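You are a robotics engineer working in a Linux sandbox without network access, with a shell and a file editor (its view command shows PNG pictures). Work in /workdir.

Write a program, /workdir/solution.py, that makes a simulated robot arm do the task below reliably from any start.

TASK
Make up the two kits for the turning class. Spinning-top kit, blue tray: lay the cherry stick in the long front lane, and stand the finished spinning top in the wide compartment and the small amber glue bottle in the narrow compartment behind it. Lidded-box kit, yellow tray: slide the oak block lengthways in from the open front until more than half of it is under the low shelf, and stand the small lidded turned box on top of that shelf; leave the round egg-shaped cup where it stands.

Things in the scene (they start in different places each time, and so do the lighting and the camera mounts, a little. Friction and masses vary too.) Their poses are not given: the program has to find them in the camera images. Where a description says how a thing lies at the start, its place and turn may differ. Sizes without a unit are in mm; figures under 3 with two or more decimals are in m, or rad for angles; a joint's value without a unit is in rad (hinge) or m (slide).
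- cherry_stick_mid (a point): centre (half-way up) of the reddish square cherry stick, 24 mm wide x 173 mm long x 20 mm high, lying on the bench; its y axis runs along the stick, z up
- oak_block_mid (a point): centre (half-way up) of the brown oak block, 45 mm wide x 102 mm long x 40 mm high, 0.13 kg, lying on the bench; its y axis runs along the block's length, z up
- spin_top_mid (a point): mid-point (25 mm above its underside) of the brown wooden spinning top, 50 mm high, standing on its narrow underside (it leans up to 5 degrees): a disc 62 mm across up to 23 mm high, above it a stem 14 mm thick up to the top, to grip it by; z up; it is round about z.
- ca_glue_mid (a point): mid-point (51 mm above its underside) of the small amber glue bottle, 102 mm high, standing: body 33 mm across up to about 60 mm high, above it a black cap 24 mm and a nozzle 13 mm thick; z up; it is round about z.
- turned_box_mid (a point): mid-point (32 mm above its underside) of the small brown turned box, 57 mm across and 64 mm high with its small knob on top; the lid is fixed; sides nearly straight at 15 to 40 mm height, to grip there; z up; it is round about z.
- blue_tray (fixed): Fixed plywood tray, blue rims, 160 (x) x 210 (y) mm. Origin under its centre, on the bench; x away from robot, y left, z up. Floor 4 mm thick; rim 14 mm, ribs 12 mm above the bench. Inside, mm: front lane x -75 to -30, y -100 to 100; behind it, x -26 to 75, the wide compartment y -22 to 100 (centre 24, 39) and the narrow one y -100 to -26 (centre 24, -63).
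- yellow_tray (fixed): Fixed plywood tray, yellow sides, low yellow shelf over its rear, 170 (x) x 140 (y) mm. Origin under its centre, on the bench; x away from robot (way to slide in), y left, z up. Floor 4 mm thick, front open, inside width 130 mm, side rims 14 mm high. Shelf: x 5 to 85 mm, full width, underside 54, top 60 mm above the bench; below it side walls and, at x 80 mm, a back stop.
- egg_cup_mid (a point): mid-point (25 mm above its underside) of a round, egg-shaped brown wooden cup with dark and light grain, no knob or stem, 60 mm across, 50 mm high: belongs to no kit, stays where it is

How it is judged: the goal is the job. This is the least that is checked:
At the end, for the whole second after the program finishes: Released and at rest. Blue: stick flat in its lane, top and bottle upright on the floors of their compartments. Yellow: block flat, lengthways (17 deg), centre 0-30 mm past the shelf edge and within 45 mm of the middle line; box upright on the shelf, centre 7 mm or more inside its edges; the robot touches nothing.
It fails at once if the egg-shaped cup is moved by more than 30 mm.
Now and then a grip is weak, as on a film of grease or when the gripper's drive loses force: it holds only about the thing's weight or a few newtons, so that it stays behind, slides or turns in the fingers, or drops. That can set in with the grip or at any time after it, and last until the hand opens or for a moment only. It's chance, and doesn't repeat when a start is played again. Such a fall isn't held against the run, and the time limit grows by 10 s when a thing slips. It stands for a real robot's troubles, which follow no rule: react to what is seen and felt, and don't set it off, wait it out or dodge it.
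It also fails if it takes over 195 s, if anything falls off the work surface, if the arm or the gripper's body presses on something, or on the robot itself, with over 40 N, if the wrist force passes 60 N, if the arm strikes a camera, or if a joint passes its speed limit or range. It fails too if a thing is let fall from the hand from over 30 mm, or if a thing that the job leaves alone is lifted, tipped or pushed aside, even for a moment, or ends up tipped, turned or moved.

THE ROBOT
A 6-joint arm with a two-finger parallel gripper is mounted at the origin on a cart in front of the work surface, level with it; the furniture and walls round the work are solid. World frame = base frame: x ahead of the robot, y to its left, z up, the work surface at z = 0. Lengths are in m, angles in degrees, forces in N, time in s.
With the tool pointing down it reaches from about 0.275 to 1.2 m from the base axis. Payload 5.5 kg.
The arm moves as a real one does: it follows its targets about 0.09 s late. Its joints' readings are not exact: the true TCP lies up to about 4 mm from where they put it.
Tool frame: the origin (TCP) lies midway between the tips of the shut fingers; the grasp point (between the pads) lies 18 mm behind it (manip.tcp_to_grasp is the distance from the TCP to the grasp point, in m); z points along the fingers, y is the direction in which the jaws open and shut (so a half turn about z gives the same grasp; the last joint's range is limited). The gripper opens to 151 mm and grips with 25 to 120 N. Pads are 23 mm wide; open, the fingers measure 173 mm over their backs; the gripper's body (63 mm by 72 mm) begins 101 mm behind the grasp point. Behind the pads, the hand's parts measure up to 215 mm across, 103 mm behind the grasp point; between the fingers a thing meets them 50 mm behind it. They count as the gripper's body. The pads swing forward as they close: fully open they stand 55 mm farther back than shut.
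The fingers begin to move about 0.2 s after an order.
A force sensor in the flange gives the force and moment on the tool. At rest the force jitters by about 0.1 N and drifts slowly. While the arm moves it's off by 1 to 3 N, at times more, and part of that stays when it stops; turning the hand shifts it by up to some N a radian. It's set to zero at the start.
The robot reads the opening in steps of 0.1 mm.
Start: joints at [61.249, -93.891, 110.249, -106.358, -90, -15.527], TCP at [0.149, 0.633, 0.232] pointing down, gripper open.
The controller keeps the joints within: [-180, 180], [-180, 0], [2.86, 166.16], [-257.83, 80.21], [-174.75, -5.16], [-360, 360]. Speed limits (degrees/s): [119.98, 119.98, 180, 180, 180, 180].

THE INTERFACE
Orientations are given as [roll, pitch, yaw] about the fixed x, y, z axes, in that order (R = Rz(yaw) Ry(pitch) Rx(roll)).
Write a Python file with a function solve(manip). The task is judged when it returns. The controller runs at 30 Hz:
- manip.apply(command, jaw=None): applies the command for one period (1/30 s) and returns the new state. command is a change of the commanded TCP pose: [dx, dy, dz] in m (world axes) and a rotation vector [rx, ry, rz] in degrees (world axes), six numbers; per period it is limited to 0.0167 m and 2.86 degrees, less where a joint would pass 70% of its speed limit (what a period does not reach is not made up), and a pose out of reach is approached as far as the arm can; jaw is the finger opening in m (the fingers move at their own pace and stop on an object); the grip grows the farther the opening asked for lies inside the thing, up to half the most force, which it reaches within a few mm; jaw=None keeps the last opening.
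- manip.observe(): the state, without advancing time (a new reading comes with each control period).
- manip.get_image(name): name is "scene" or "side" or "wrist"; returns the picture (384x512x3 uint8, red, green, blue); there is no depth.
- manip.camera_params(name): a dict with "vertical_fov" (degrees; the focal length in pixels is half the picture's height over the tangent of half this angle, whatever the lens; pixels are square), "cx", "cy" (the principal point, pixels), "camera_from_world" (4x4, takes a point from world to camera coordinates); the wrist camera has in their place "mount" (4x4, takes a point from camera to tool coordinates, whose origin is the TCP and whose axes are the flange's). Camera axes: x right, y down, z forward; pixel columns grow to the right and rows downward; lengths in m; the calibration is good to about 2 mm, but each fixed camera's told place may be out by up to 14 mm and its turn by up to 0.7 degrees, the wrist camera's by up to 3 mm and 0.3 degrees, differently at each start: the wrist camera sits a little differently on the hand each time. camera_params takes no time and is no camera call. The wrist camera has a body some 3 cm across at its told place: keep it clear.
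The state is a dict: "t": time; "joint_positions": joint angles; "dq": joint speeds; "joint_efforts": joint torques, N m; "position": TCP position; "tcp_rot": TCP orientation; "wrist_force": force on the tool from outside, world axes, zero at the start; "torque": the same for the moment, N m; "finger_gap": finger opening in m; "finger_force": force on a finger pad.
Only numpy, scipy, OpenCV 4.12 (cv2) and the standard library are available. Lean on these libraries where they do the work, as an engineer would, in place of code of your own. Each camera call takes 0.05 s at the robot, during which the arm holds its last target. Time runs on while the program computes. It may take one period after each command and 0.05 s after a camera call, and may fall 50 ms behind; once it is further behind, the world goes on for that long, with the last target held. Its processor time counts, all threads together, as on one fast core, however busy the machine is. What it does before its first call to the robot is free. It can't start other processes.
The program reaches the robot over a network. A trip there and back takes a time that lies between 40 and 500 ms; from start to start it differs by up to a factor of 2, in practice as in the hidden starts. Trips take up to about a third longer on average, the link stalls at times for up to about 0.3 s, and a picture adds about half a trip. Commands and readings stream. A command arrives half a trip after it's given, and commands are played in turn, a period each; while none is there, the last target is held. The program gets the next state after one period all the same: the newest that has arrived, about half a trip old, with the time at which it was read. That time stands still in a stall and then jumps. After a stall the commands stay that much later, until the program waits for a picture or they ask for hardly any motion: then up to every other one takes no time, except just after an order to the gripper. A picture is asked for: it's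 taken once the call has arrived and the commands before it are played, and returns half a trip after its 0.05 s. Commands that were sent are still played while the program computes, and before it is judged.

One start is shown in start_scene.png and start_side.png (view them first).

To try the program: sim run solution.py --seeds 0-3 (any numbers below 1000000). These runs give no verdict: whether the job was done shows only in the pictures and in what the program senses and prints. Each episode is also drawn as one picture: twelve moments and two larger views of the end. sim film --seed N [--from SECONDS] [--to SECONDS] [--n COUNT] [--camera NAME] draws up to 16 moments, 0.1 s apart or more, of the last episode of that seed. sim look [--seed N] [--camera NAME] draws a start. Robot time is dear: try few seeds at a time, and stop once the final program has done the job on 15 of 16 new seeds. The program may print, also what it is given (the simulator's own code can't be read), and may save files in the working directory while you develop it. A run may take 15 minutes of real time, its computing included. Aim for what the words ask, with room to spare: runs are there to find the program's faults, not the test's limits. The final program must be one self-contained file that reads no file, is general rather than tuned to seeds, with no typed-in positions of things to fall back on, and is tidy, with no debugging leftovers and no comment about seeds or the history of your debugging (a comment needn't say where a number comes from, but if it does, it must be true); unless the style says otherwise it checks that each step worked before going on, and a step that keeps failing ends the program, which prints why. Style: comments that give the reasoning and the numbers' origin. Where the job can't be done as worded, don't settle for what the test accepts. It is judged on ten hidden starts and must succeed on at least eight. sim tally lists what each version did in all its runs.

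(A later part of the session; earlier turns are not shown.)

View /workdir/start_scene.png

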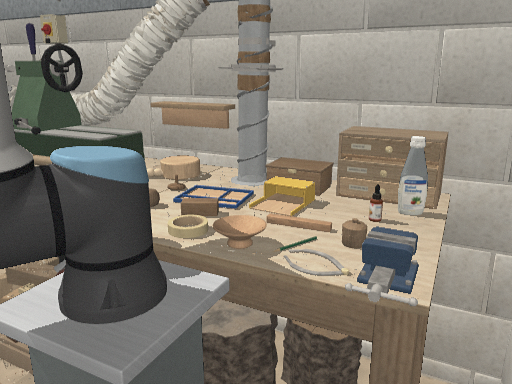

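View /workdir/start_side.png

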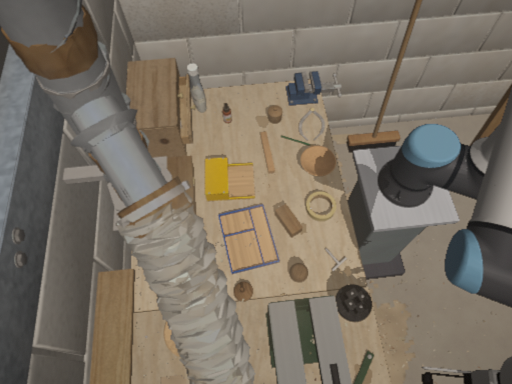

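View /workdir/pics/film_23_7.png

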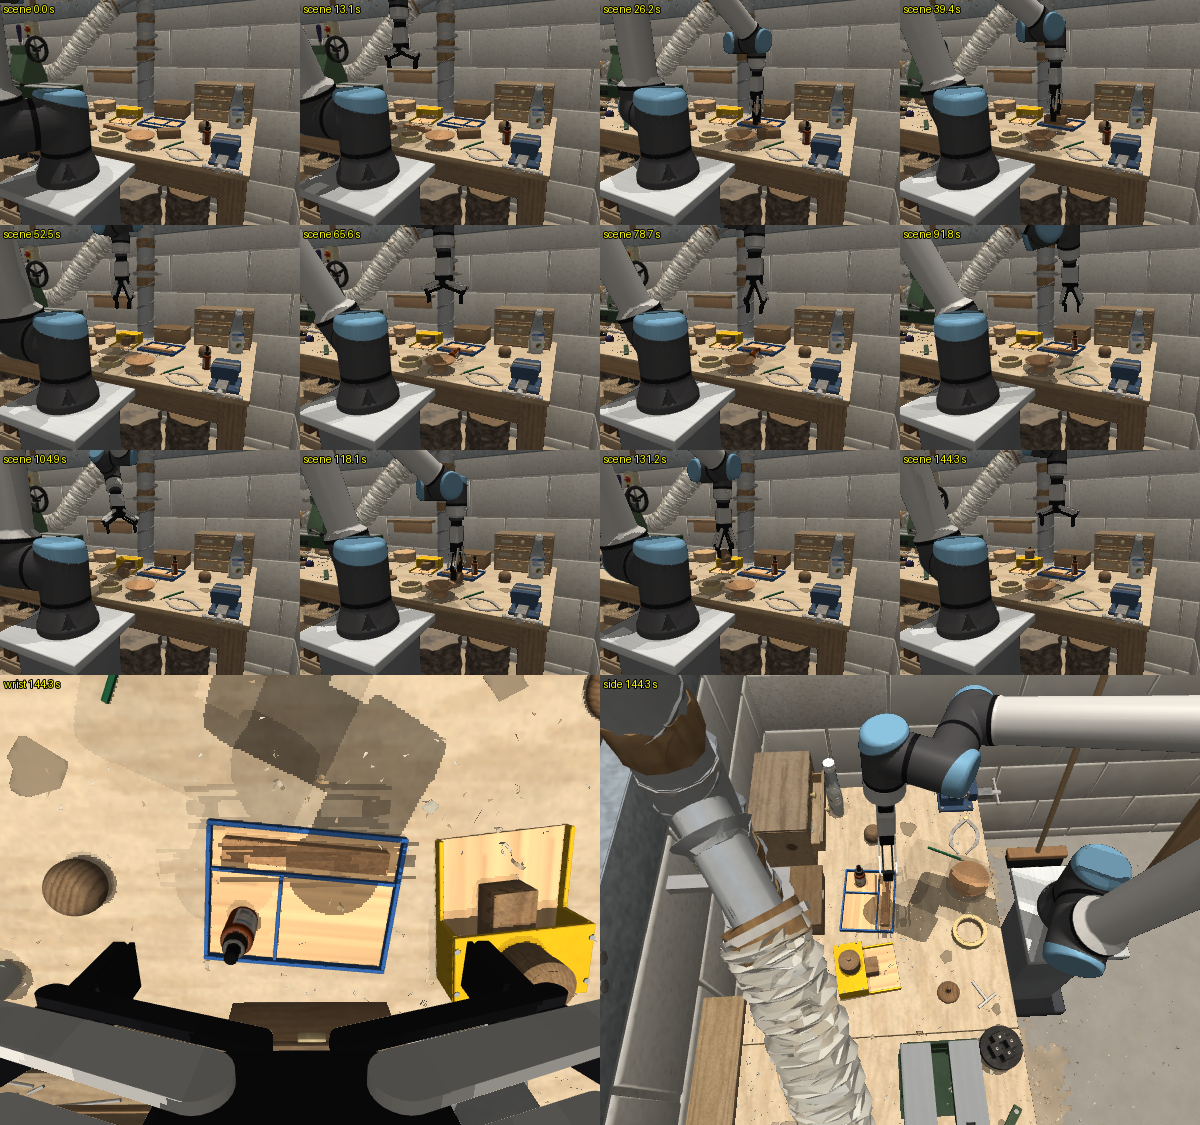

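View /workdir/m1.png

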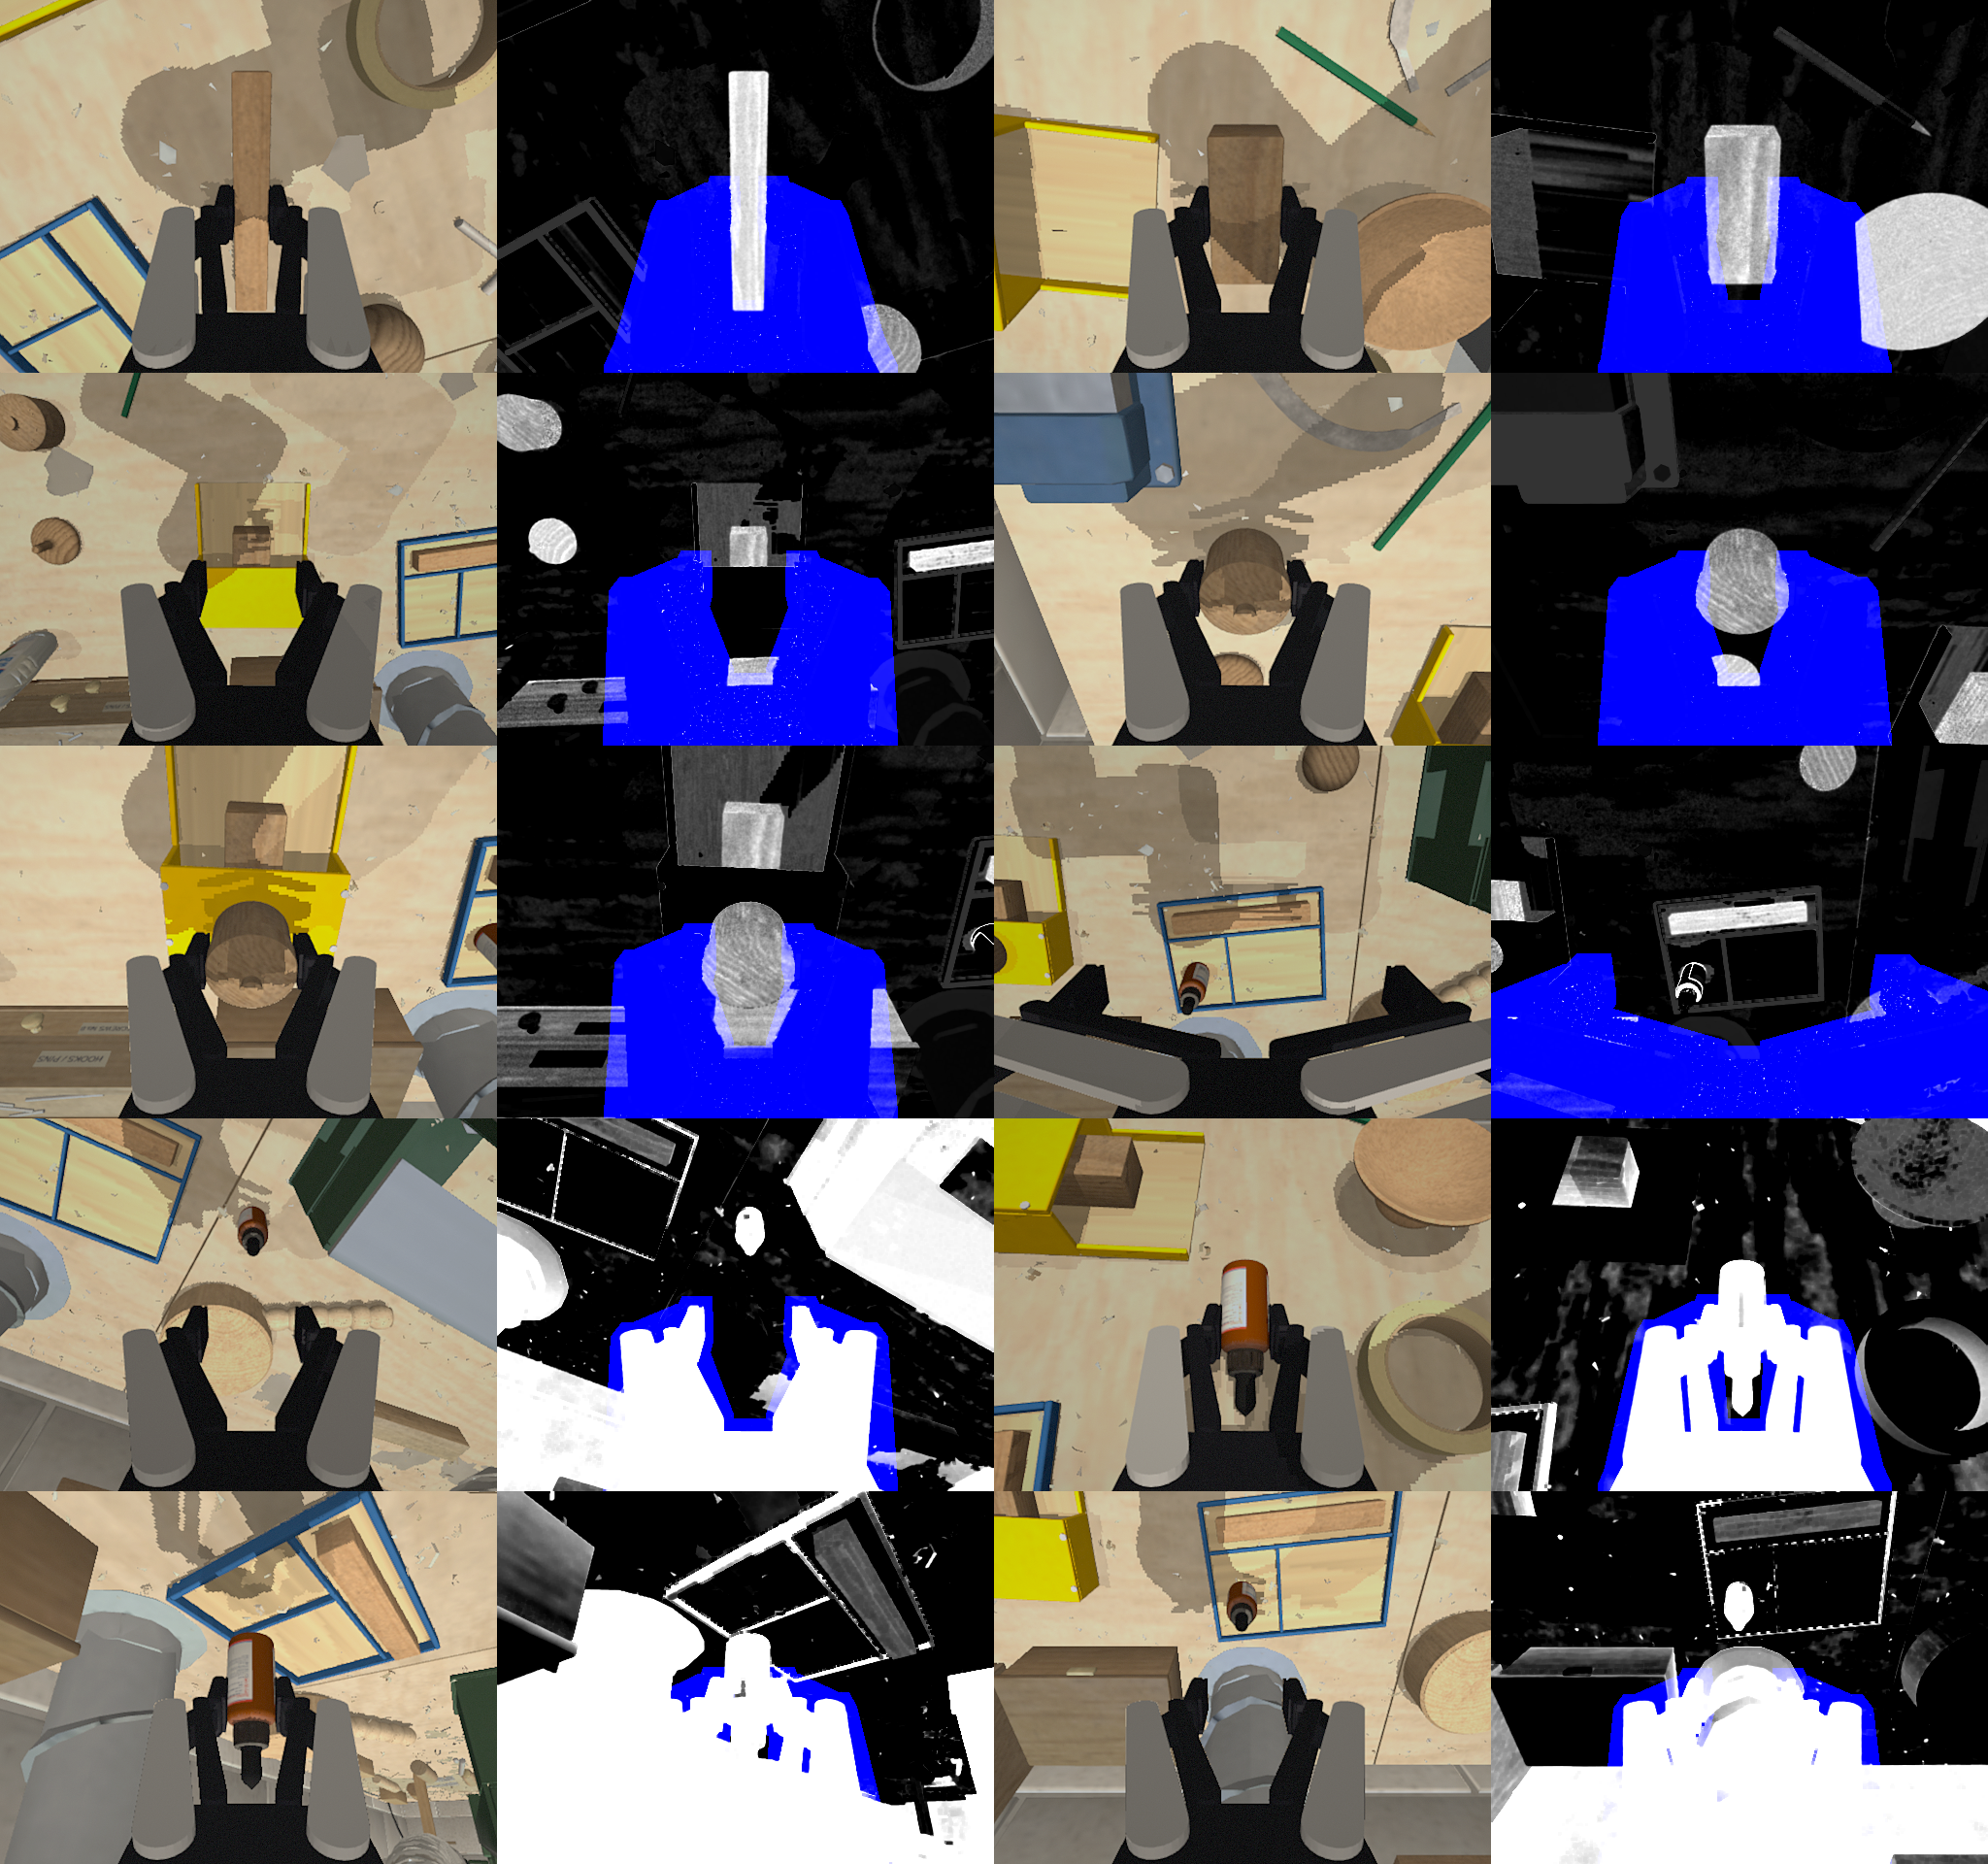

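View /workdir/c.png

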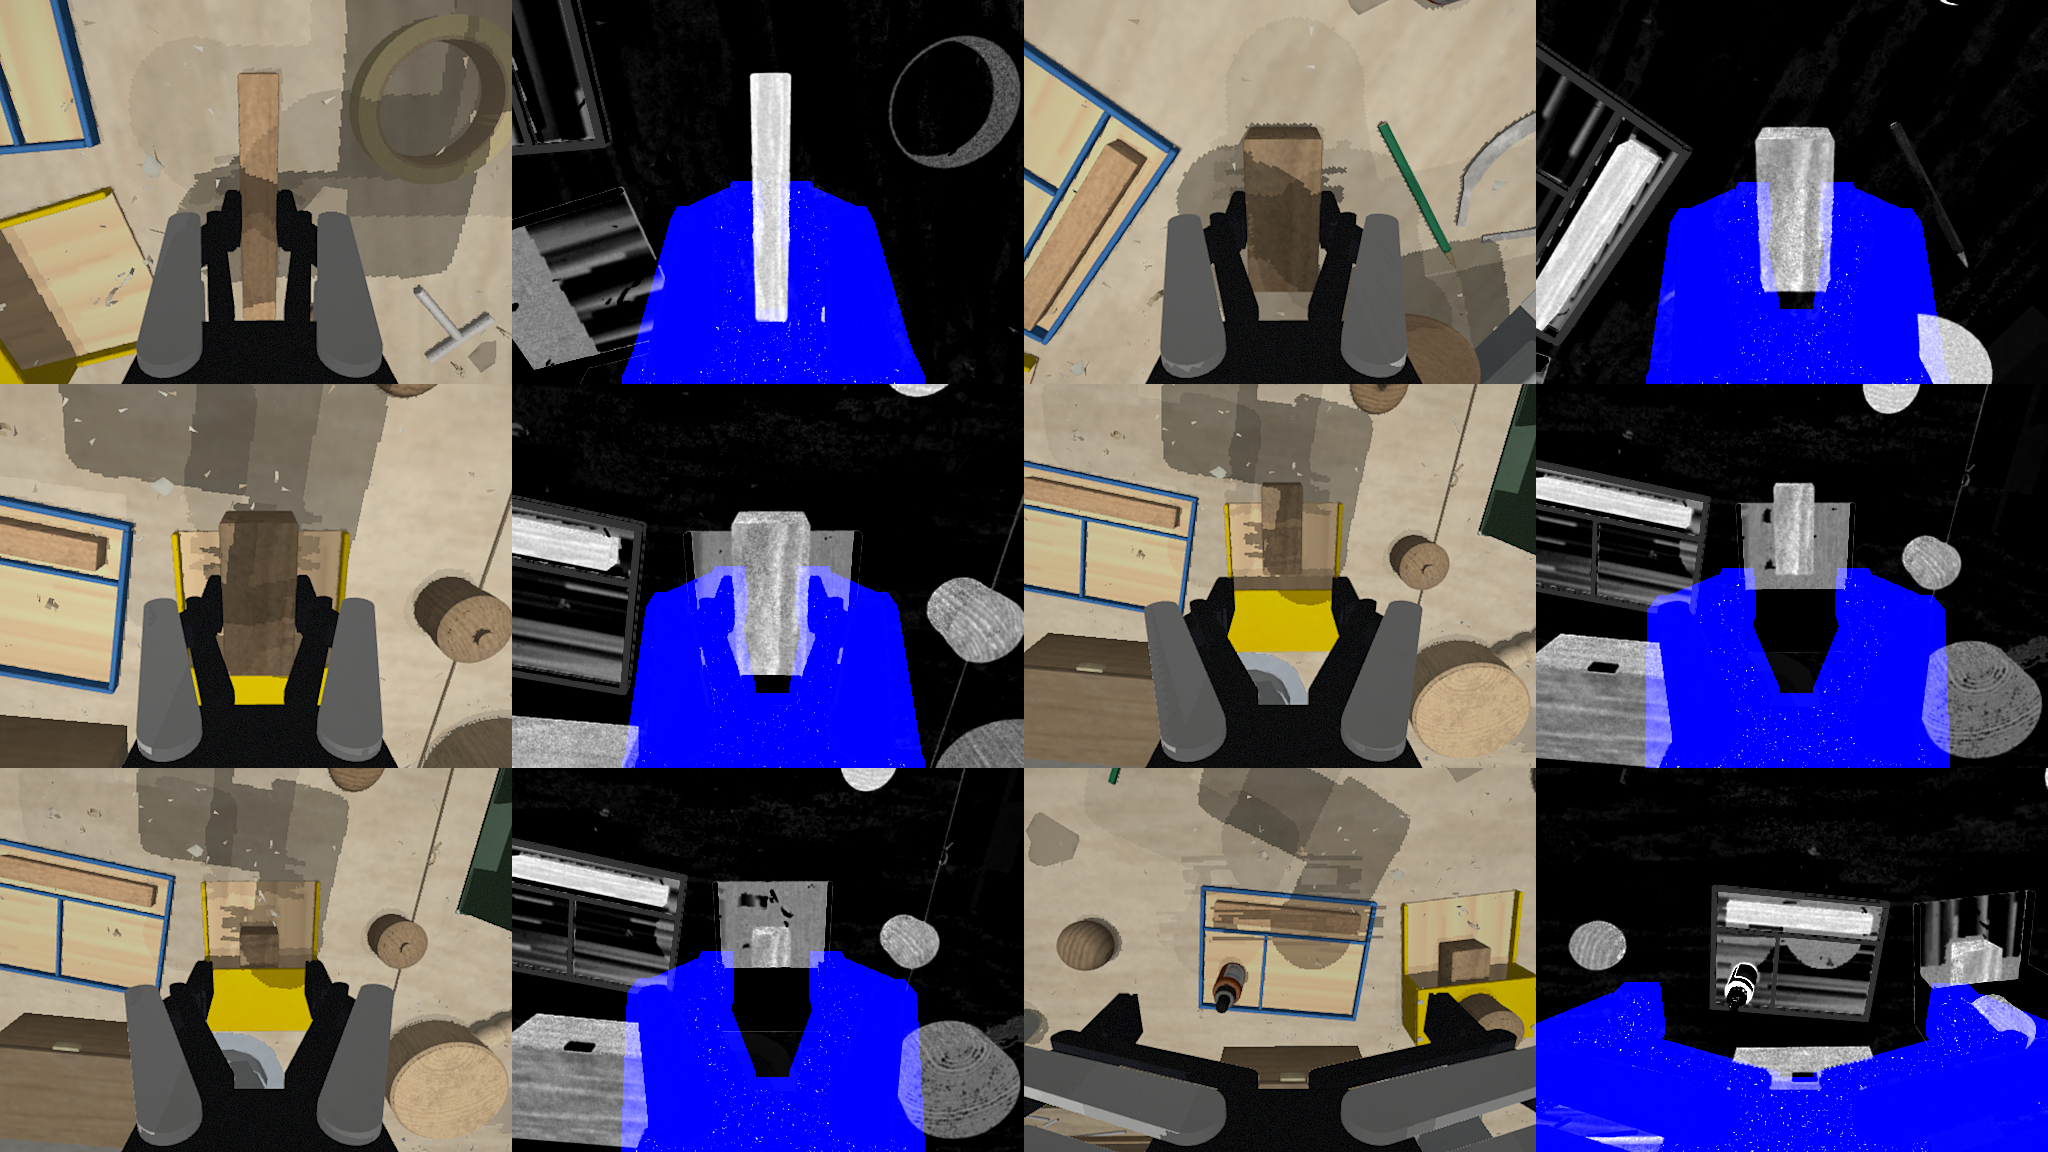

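```bash
cd /workdir; PYTHONPATH=dev python3 - <<'E'
from ed import Ed
e=Ed()
e.rep("np.arange(-0.52, 0.40, CELL)","np.arange(-0.52, 0.46, CELL)")
e.rep("ring(0, -340, 60)])","ring(0, -340, 60),\n                       ring(0, -440, 60)])")
e.rep('''[(centre + rise * along, yaw, LEAN, 0) for yaw in range(-270, -29, 15)]''','''[(centre + rise * along, yaw, lean, (lean - LEAN) * 0.0005)
                           for yaw in range(-270, -29, 15) for lean in (LEAN, 1.7 * LEAN)]''')
e.rep("peak > 0.15","peak > FAINTEST")
e.rep("class Camera:","FAINTEST = 0.15\nLUM = 0.0\n\n\nclass Camera:")
e.rep("np.maximum(ramp(red, 0.0, 0.2) * ramp(warm, 0.7, 0.4), 0.2 * cv2.dilate(blue, None)),","np.maximum(ramp(red, 0.0, 0.2) * (1 - LUM + LUM * ramp(dark, 0.0, 0.6)) * ramp(warm, 0.7, 0.4), 0.2 * cv2.dilate(blue, None)),")
e.between("    def in_hand(","    def slip(",'''    def in_hand(self, name, view, starts):
        """Fit the held thing, in the tool frame; flat pads let it only slide and pivot.

        Sideways shifts are allowed too, to take up what is left of the camera's error.
        """
        freedoms = np.vstack([ANY[:3], np.r_[0, 0, 0, view.tool[:3, 1]]])
        T, _ = best_fit(name, [view.tool @ start for start in starts], [view], freedoms=freedoms,
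                        reaches=(12, 8, 6, 4, 4, 4))
        seen = np.linalg.inv(view.tool) @ T
        return seen, self.typical_misfit(name, view, seen)

    def typical_misfit(self, name, view, seen):
        """The median, as part of the outline may be lost against furniture of the same colour."""
        misfit = view.edges(name, view.tool @ seen, 4)[1]
        return np.median(np.fmin(abs(misfit), 4)) if len(misfit) else 4.0

''')
e.between("        misfit = view.edges(name, view.tool @ first_seen","            return None",'''        error = self.typical_misfit(name, view, first_seen)
        self.note(f"DBG in hand {first_error:.2f} {error:.2f} "
                  f"gap {self.arm.gap() / MM:.1f} F {self.arm.state['finger_force']:.1f}")
        if error < first_error + 0.6:
''')
e.save()
E
cat > dev/t8.py <<'E'
from t5 import *
import solution as S
files=sorted(glob.glob('data/r*.log'))
data=[]
for f in files:
    par,ims,log=read(f); ims=[x for x in ims if abs(x[1]['position'][1])<.6]; cam=Camera(par); V=[mk(cam,*x) for x in ims[:9]]
    tr=find_trays(V); calibrate(cam,tr,V); th=find_things(V); cam.mount[2,3]-=.0022; data.append((f,cam,ims,tr,th))
J=Job.__new__(Job)
for f,cam,ims,tr,th in data:
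    ref=None; out=''
    for im,s in ims[9:]:
        v=mk(cam,im,s,.0022)
        if s['finger_force']<5: ref=None; continue
        if ref is None:
            n=min(PLACES,key=lambda n:np.hypot(*(th[n]-v.tool)[:2,3]))
            if np.hypot(*(th[n]-v.tool)[:2,3])>.035: continue
            ref=J.in_hand(n,v,[squared_up(n,np.linalg.inv(v.tool)@th[n])]); out+=' | %s %.2f:'%(n,ref[1])
            out+=' (z7 %.2f)'%J.typical_misfit(n,v,nudged(ref[0],np.r_[0,0,-.007,0,0,0]))
        else: out+=' %.2f'%J.typical_misfit(n,v,ref[0])
    print(f,out)
for F,L in ((.15,0),(.1,0),(.1,.25),(.1,.45),(.15,.45)):
    S.FAINTEST,S.LUM=F,L; r=[]; r2=[]
    for f,cam,ims,tr,th in data:
        Y=tr['yellow tray']; B=Y@resting('block',(.02,-.002),90,FLOOR)
        for im,s in ims[9:]:
            if abs(s['finger_gap']-.06)<.001 and s['position'][2]>.2 and np.hypot(*(s['position']-B[:3,3])[:2])<.08:
                v=mk(cam,im,s,.0022); T,e=fit('block',B,[v],hidden_by=[transform(Y,SHELF)]); r.append('%.2f/%.0f'%(e,np.linalg.norm((T-B)[:3,3])*1e3))
                B2=Y@resting('block',(-.03,.0),90,FLOOR); break
        V=[mk(cam,*x,.0022) for x in ims[:9]]; r2.append([fit(n,th[n],V)[1] for n in('stick','block','top','box','cup')])
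    print(F,L,r,np.max(r2,0).round(2))
# room over the places
class A: where=np.array([.5,0,.2,-180,0]); state={'t':0}
J.arm=A; J.note=lambda t:None; J.trays={}
for n in ('top','box','bottle'):
  print(n)
  for x in (.63,.60,.57,.54,.5,.46,.41,.37):
    row=[]
    for y in (.42,.39,.36,.33,.30,-.33,-.37,-.40,-.43):
        J.things={n:resting(n,(x,y))}
        try: w,_,_,room=J.plan_grasp(n); row.append('%3d/%4d/%2d'%(room*1e3,w[3],w[4]))
        except Failure: row.append('     --    ')
    print(x,*row)
E
OMP_NUM_THREADS=1 python3 dev/t8.py
```

```text
data/r19404.log  | stick 0.09: (z7 0.64) 0.08 | stick 0.09: (z7 0.66) 0.10 0.18
data/r19705.log  | stick 0.08: (z7 0.68) 0.09 0.19 | block 0.12: (z7 1.50) | block 0.17: (z7 1.73) 0.22 0.47
data/r23738.log  | stick 0.12: (z7 0.66) 0.13 0.19 | block 0.15: (z7 1.75) 0.14 0.21 | top 0.08: (z7 1.29) 0.12 0.13 | bottle 0.35: (z7 2.31) 0.35 0.25 | box 0.12: (z7 2.50) 0.15 0.25
data/r44034.log 
data/r52955.log  | stick 0.08: (z7 0.59) 0.08 0.10 | block 0.18: (z7 1.50) 0.17 0.30 | box 0.13: (z7 2.50) 0.16 0.30 0.32
data/r53132.log  | stick 0.07: (z7 0.65) 0.08 0.13 0.12
data/r58758.log  | stick 0.05: (z7 0.68) 0.05 0.07 | block 0.11: (z7 1.50) 0.20 0.16 | top 0.12: (z7 1.65) 0.09 0.13 | bottle 0.50: (z7 3.14) 0.76 0.50 | box 0.13: (z7 2.50) 0.12 0.22
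data/r93715.log  | stick 0.07: (z7 0.50) 0.23 0.44 | block 0.12: (z7 1.50) 0.15 0.29 | top 0.08: (z7 1.50) 0.14 0.50 | bottle 0.78: (z7 2.36) 0.50 0.77 | box 0.12: (z7 2.50) 0.16 0.40
data/r99566.log  | stick 0.08: (z7 0.74) 0.08 0.15 | block 0.11: (z7 1.77) 0.13 0.23 | top 0.15: (z7 1.49) 0.12 0.23 | bottle 0.40: (z7 2.14) 0.43 0.36 | box 0.12: (z7 2.50) 0.17 0.17
0.15 0 ['1.65/1', '0.28/1', '0.25/1', '0.30/10', '0.55/0'] [0.45 0.33 0.39 0.81 0.59]
0.1 0 ['0.86/1', '0.28/1', '0.25/1', '0.29/10', '0.55/0'] [0.45 0.33 0.39 0.72 0.55]
0.1 0.25 ['0.85/1', '0.31/1', '0.27/1', '0.33/9', '0.58/0'] [0.37 0.32 0.38 0.7  0.55]
0.1 0.45 ['0.93/0', '0.35/1', '0.29/1', '0.37/9', '0.84/0'] [0.34 0.32 0.38 0.68 0.55]
0.15 0.45 ['1.25/1', '0.35/1', '0.29/1', '0.37/9', '1.03/0'] [0.35 0.32 0.38 0.74 0.59]
top
0.63   8/-135/20  22/-135/20  28/-150/20  27/-180/20  29/-165/12  53/-180/12  37/-180/12  32/-180/12  32/-180/12
0.6      --       4/ -90/20  20/-105/20  27/-180/12  45/-180/12  80/-180/12  66/-180/12  62/-180/12  62/-180/12
0.57      --          --      17/ -90/12  31/-120/12  39/-180/12 107/-180/12  95/-180/12  92/-180/12  92/-180/12
0.54      --          --      20/ -90/12  31/-120/12  39/-180/12 117/-180/12 125/-180/12 122/-180/12 122/-180/12
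0.5      --          --      20/ -90/12  31/-120/12  39/-180/12  83/-180/12 105/-180/12 115/-180/12 115/-180/12
0.46      --          --      20/ -90/12  31/-120/12  39/-180/12  59/-180/12  75/-180/12  75/-180/12  75/-180/12
0.41      --          --      20/ -90/12  31/-120/12  39/-180/12  26/-180/12  25/-180/12  25/-180/12  25/-180/12
0.37      --          --      17/ -90/12  25/-105/12  32/-180/12  28/-240/12   7/-270/12      --          --    
box
0.63   5/-135/20   9/-150/20  18/-165/20  27/-180/20  28/-165/12  44/-180/12  34/-180/12  31/-180/12  36/-180/12
0.6      --       3/ -90/20  19/ -90/20  26/-180/12  31/-180/12  73/-180/12  63/-180/12  61/-180/12  65/-180/12
0.57      --          --      17/ -90/12  38/-105/12  35/-135/12  88/-180/12  88/-180/12  88/-180/12  88/-180/12
0.54      --          --      23/ -75/12  38/-105/12  35/-135/12  88/-180/12  88/-180/12  88/-180/12  88/-180/12
0.5      --          --      19/ -90/12  38/-105/12  35/-135/12  73/-180/12  88/-180/12  88/-180/12  88/-180/12
0.46      --          --      19/ -90/12  38/-105/12  35/-135/12  39/-180/12  65/-180/12  74/-180/12  74/-180/12
0.41      --          --      18/ -90/12  28/-105/12  36/-135/12  24/-180/12  24/-180/12  24/-180/12  24/-180/12
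0.37      --          --       8/ -75/12  34/ -75/12  31/-105/12  25/-135/12  20/-135/12      --          --    
bottle
0.63   8/-135/20  14/-135/20  26/-120/20  27/-180/20  29/-165/12  48/-180/12  36/-180/12  32/-180/12  33/-180/12
0.6      --       4/ -90/20  19/ -90/20  27/-180/12  39/-180/12  76/-180/12  65/-180/12  62/-180/12  62/-180/12
0.57      --          --      17/ -90/12  26/-120/12  28/-180/12 105/-180/12  94/-180/12  92/-180/12  92/-180/12
0.54      --          --      20/ -90/12  26/-120/12  28/-180/12 116/-180/12 124/-180/12 122/-180/12 122/-180/12
0.5      --          --      20/ -90/12  26/-120/12  28/-180/12  89/-180/12 101/-180/12 115/-180/12 115/-180/12
0.46      --          --      20/ -90/12  26/-120/12  28/-180/12  75/-180/12  75/-180/12  75/-180/12  75/-180/12
0.41      --          --      20/ -90/12  27/-120/12  28/-180/12  28/-180/12  28/-180/12  28/-180/12  28/-180/12
0.37      --          --      10/ -75/12  29/ -90/12  28/-180/12  28/-135/12  12/-135/12      --          --
```

```bash
cd /workdir; PYTHONPATH=dev python3 - <<'E'
from ed import Ed
e=Ed()
e.rep("peak > FAINTEST","peak > 0.1")
e.rep("FAINTEST = 0.15\nLUM = 0.0\n\n\n","")
e.rep(" * (1 - LUM + LUM * ramp(dark, 0.0, 0.6))","")
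e.rep("range(-270, -29, 15) for lean in (LEAN, 1.7 * LEAN)]","range(-270, -29, 10) for lean in (LEAN, 1.5 * LEAN, 2 * LEAN)]")
e.rep("to_hose - 0.02","to_hose - 0.01")
e.rep("abs(shift) / 2 +","0.6 * abs(shift) +")
e.rep("yaws = [transform(tray, [*spot, 0])], np.arange(-300, 1, 15)","yaws = [transform(tray, [*spot, 0])], np.arange(-300, 1, 10)")
e.rep('''"block": 1.8,''','''"block": 2.2,''')
e.save()
E
sed -i "s/^def solve(m,patch=None):/_n=G['Job'].note\nG['Job'].note=lambda s,t: None if ('recheck' in t and ('err 0.' in t or 'face' in t or 'inf' in t)) or 'carry z 0.0' in t else _n(s,t)\ndef solve(m,patch=None):/" dev/rec.py
cat > dev/e3.py <<'E'
exec(open('/workdir/dev/rec.py').read().replace('def solve','def solve0'))
OFF={'stick':[.02,0,.010,20,0],'top':[0,-.045,.008,0,0],'block':[-.0,.06,.010,12,0],'bottle':[-.04,0,.008,0,0]}
def patch(G,p):
    Job=G['Job']; del G['PLACES']['box']; old=Job.plan_place; done=set()
    def plan(s,name,*a):
        w=old(s,name,*a)
        if name not in done: done.add(name); w=w+OFF[name]; print('TEST offset')
        return w
    Job.plan_place=plan
def solve(m): solve0(m,patch)
E
sim run dev/e3.py --seeds 10-11
```

```text
seed 10: ran (160.85 s, 0.86 s of it while the program computed)
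  peaks (forces smoothed over 0.04 s; joint_speed as a share of its limit): {'wrist_N': 20.5, 'joint_speed': 0.62}
  printed:
    /workdir/data/r17824.log
      13.8 s  DBG grasp stick [  0.436  -0.132   0.01  -99.675   0.   ] room 0.023 open 0.050
      16.3 s  DBG grasp stick [  0.436  -0.132   0.01  -99.62    0.   ] room 0.023 open 0.050
      19.6 s  DBG z_error 2.1
      23.1 s  DBG in hand 0.07 0.06 gap 22.1 F 27.1
      23.1 s  DBG place stick [  0.55    0.112   0.014 -97.296   0.   ] room 0.036
    TEST offset
      26.1 s  DBG in hand 0.07 0.12 gap 22.1 F 27.1
      30.8 s  DBG touch True dz -1.1
      32.7 s  DBG grasp stick [  0.568   0.111   0.024 -77.519   0.   ] room 0.033 open 0.050
      33.5 s  DBG grasp stick [  0.568   0.111   0.024 -77.546   0.   ] room 0.033 open 0.050
      37.3 s  DBG in hand 0.12 0.11 gap 22.2 F 27.8
      37.3 s  DBG place stick [  0.55    0.112   0.014 -97.296  -0.   ] room 0.036
      38.7 s  DBG in hand 0.12 0.14 gap 22.2 F 27.8
      41.8 s  DBG touch True dz 4.5
      43.8 s  DBG grasp block [   0.45     0.058    0.013 -101.087    0.   ] room 0.021 open 0.071
      44.9 s  DBG grasp block [   0.45     0.058    0.013 -101.115    0.   ] room 0.021 open 0.071
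      48.0 s  block: the grip went slack before the lift
      48.6 s  DBG grasp block [   0.45     0.058    0.013 -101.115    0.   ] room 0.021 open 0.071
      50.3 s  DBG grasp block [   0.45     0.058    0.013 -101.222    0.   ] room 0.021 open 0.071
      54.4 s  DBG in hand 0.11 0.15 gap 43.8 F 36.9
      54.4 s  DBG place block [   0.574   -0.165    0.017 -172.932   -0.   ] room 0.048
    TEST offset
      56.8 s  DBG in hand 0.11 0.24 gap 43.8 F 36.9
      60.9 s  DBG touch True dz 0.8
      62.8 s  DBG recheck block err 1.85 shift 7.2
      62.8 s  DBG grasp block [   0.575   -0.113    0.027 -164.071   -0.   ] room 0.036 open 0.071
      63.5 s  DBG recheck block err 1.82 shift 0.1
      63.5 s  DBG grasp block [   0.575   -0.113    0.027 -164.554   -0.   ] room 0.036 open 0.071
      68.1 s  DBG in hand 0.44 0.50 gap 47.8 F 36.9
      68.1 s  DBG place block [   0.574   -0.165    0.017 -172.932   -0.   ] room 0.048
      69.7 s  DBG in hand 0.44 0.49 gap 47.8 F 36.9
      71.3 s  DBG touch True dz 9.2
      79.4 s  DBG grasp top [   0.627    0.281    0.028 -170.      12.   ] room 0.041 open 0.037
      81.1 s  DBG grasp top [   0.627    0.283    0.028 -170.      12.   ] room 0.042 open 0.037
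      85.0 s  DBG in hand 0.17 0.19 gap 9.4 F 21.8
      85.0 s  DBG place top [   0.633    0.141    0.032 -170.      12.   ] room 0.111
    TEST offset
      87.1 s  DBG in hand 0.17 0.20 gap 9.4 F 21.8
      91.2 s  DBG touch True dz -0.4
      93.1 s  DBG grasp top [   0.631    0.097    0.04  -170.      12.   ] room 0.048 open 0.037
      93.7 s  DBG grasp top [   0.631    0.097    0.04  -170.      12.   ] room 0.048 open 0.037
      98.0 s  DBG in hand 0.16 0.20 gap 8.4 F 25.4
      98.0 s  DBG place top [   0.633    0.141    0.032 -170.      12.   ] room 0.111
      99.3 s  DBG in hand 0.16 0.18 gap 8.4 F 25.4
     102.4 s  DBG touch True dz 3.0
     104.3 s  DBG grasp bottle [   0.64    -0.287    0.039 -150.      12.   ] room 0.026 open 0.058
     106.1 s  DBG grasp bottle [   0.641   -0.285    0.039 -140.      12.   ] room 0.031 open 0.058
     110.0 s  DBG in hand 0.45 0.50 gap 30.6 F 27.3
     110.0 s  DBG place bottle [   0.619    0.041    0.043 -140.      12.   ] room 0.073
    TEST offset
     113.7 s  DBG in hand 0.45 0.32 gap 30.6 F 27.3
     118.0 s  DBG touch True dz -0.4
     119.9 s  DBG recheck bottle err 3.34 shift 12.4
     119.9 s  bottle: it is not seen where it should be
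     123.9 s  DBG identify bottle 4 [0.63, 0.63, 0.97, 2.32] [0.634 0.052 0.02 ] [0.97 0.25 0.  ] z [-1.  0.  0.]
     123.9 s  DBG grasp bottle [   0.628    0.05     0.013 -165.228   -0.   ] room 0.008 open 0.058
     125.2 s  DBG grasp bottle [   0.628    0.051    0.013 -165.257   -0.   ] room 0.008 open 0.058
     129.1 s  DBG in hand 0.40 0.29 gap 30.5 F 23.4
     129.1 s  DBG place bottle [  0.45   -0.037   0.009 -90.      0.   ] room 0.042
     131.4 s  DBG in hand 0.40 0.31 gap 30.5 F 23.4
     135.8 s  DBG touch True dz -0.5
     137.7 s  DBG grasp bottle [  0.45   -0.044   0.012 -90.085 -45.   ] room 0.029 open 0.058
     143.0 s  DBG in hand 0.40 0.44 gap 30.6 F 25.5
     143.0 s  DBG place bottle [  0.618   0.043   0.041 -90.     45.   ] room 0.065
     147.3 s  DBG in hand 0.40 0.46 gap 30.6 F 25.5
     152.2 s  DBG touch True dz -1.6
     159.5 s  stick is in the blue tray at x -51, y 0 mm
     159.5 s  block is in the yellow tray at x 19, y 3 mm
     159.5 s  top is in the blue tray at x 28, y 36 mm
     159.5 s  bottle is in the blue tray at x 26, y -67 mm
seed 11: ran (181.21 s, 1.47 s of it while the program computed)
  peaks (forces smoothed over 0.04 s; joint_speed as a share of its limit): {'wrist_N': 23.31, 'joint_speed': 0.63}
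  printed:
    /workdir/data/r18270.log
      13.2 s  DBG grasp stick [  0.432  -0.162   0.01  -94.572   0.   ] room 0.026 open 0.050
      16.0 s  DBG grasp stick [  0.432  -0.161   0.01  -94.502   0.   ] room 0.026 open 0.050
      19.2 s  DBG z_error 2.1
      22.7 s  DBG in hand 0.09 0.06 gap 22.1 F 27.1
      22.7 s  DBG place stick [  0.568   0.086   0.014 -99.783   0.   ] room 0.071
    TEST offset
      25.4 s  DBG in hand 0.09 0.11 gap 22.1 F 27.1
      29.5 s  DBG touch True dz -1.1
      31.4 s  DBG grasp stick [  0.586   0.085   0.024 -80.068  -0.   ] room 0.033 open 0.050
      31.9 s  DBG grasp stick [  0.586   0.085   0.024 -80.073  -0.   ] room 0.033 open 0.050
      35.7 s  DBG in hand 0.13 0.12 gap 22.2 F 28.0
      35.7 s  DBG place stick [  0.568   0.086   0.014 -99.783   0.   ] room 0.071
      37.1 s  DBG in hand 0.13 0.11 gap 22.2 F 28.0
      39.3 s  DBG touch True dz 5.8
      41.3 s  DBG grasp block [  0.424   0.019   0.013 -86.762   0.   ] room 0.016 open 0.071
      42.4 s  DBG grasp block [  0.424   0.019   0.013 -86.684   0.   ] room 0.016 open 0.071
      46.4 s  DBG in hand 0.15 0.13 gap 43.8 F 36.8
      46.4 s  DBG place block [   0.506   -0.14     0.017 -187.742    0.   ] room 0.048
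    TEST offset
      48.7 s  DBG in hand 0.15 0.25 gap 43.8 F 36.8
      51.8 s  DBG touch True dz 0.8
      53.9 s  DBG recheck block err 2.04 shift 8.0
      53.9 s  DBG grasp block [   0.505   -0.088    0.027 -179.076   -0.   ] room 0.048 open 0.071
      54.6 s  DBG recheck block err 1.91 shift 0.5
      54.6 s  DBG grasp block [   0.505   -0.089    0.027 -179.513   -0.   ] room 0.048 open 0.071
      59.1 s  DBG in hand 0.46 0.38 gap 48.0 F 37.6
      59.1 s  DBG place block [   0.506   -0.14     0.017 -187.742   -0.   ] room 0.048
      60.4 s  DBG in hand 0.46 0.50 gap 48.0 F 37.6
      61.3 s  DBG touch True dz 9.7
      69.3 s  DBG grasp top [   0.53    -0.285    0.028 -180.      12.   ] room 0.028 open 0.037
      70.4 s  DBG grasp top [   0.53    -0.285    0.028 -180.      12.   ] room 0.028 open 0.037
      74.1 s  DBG in hand 0.17 0.19 gap 9.5 F 23.2
      74.1 s  DBG place top [   0.652    0.112    0.032 -180.      12.   ] room 0.091
    TEST offset
      77.9 s  DBG in hand 0.17 0.23 gap 9.5 F 23.2
      81.9 s  DBG touch True dz -0.6
      83.8 s  DBG grasp top [   0.65     0.067    0.04  -180.      12.   ] room 0.054 open 0.037
      84.4 s  DBG grasp top [   0.65     0.067    0.04  -180.      12.   ] room 0.054 open 0.037
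      88.1 s  DBG in hand 0.13 0.11 gap 9.4 F 20.8
      88.1 s  DBG place top [   0.652    0.112    0.032 -180.      12.   ] room 0.091
      89.2 s  DBG in hand 0.13 0.16 gap 9.4 F 20.8
      92.2 s  DBG touch True dz 2.5
      94.1 s  DBG grasp bottle [   0.616    0.317    0.039 -180.      12.   ] room 0.035 open 0.058
      95.3 s  DBG grasp bottle [   0.616    0.319    0.039 -180.      12.   ] room 0.034 open 0.058
      99.0 s  DBG in hand 0.75 0.72 gap 30.6 F 27.6
      99.0 s  DBG place bottle [   0.635    0.011    0.043 -180.      12.   ] room 0.059
    TEST offset
     102.2 s  DBG in hand 0.75 0.82 gap 30.6 F 27.6
     106.0 s  DBG touch True dz -0.7
     107.8 s  DBG recheck bottle err 3.14 shift 15.4
     107.8 s  bottle: it is not seen where it should be
     111.6 s  DBG identify bottle 4 [0.46, 0.46, 0.65, 1.18] [ 0.651 -0.013  0.02 ] [ 0.98 -0.19  0.  ] z [-1.  0.  0.]
     111.6 s  DBG grasp bottle [   0.644   -0.012    0.013 -191.017   -0.   ] room 0.002 open 0.058
     113.0 s  DBG grasp bottle [   0.644   -0.012    0.013 -191.039   -0.   ] room 0.002 open 0.058
     122.5 s  bottle: the grip went slack before the lift
     123.1 s  DBG grasp bottle [   0.644   -0.012    0.013 -191.039   -0.   ] room 0.002 open 0.058
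     124.5 s  DBG grasp bottle [   0.644   -0.012    0.013 -191.644   -0.   ] room 0.002 open 0.058
     137.0 s  DBG in hand 0.33 0.36 gap 30.5 F 23.2
     137.0 s  DBG place bottle [   0.45     0.047    0.009 -270.       0.   ] room 0.042
     139.1 s  DBG in hand 0.33 0.44 gap 30.5 F 23.2
     143.0 s  DBG touch True dz -0.4
     145.2 s  DBG grasp bottle [   0.449    0.053    0.012 -270.073  -45.   ] room 0.029 open 0.058
     149.7 s  bottle: the grip went slack before the lift
     156.7 s  DBG identify bottle 8 [0.57, 0.67, 0.67, 0.67, 0.86, 0.87] [0.449 0.039 0.016] [-0.01 -1.    0.  ] z [-1. -0.  0.]
     156.7 s  DBG grasp bottle [  0.45    0.053   0.012 -90.415  45.   ] room 0.029 open 0.058
     163.6 s  DBG in hand 0.20 0.40 gap 30.5 F 23.1
     163.6 s  DBG place bottle [   0.633    0.015    0.041 -270.     -45.   ] room 0.046
     169.8 s  DBG in hand 0.20 0.48 gap 30.5 F 23.1
     173.0 s  DBG touch True dz 1.9
     179.9 s  stick is in the blue tray at x -50, y -0 mm
     179.9 s  block is in the yellow tray at x 20, y 4 mm
     179.9 s  top is in the blue tray at x 26, y 36 mm
     179.9 s  bottle is in the blue tray at x 25, y -63 mm
seed 10 drawn, picture: /workdir/pics/film_25_10.png
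seed 11 drawn, picture: /workdir/pics/film_25_11.png
2 run
```

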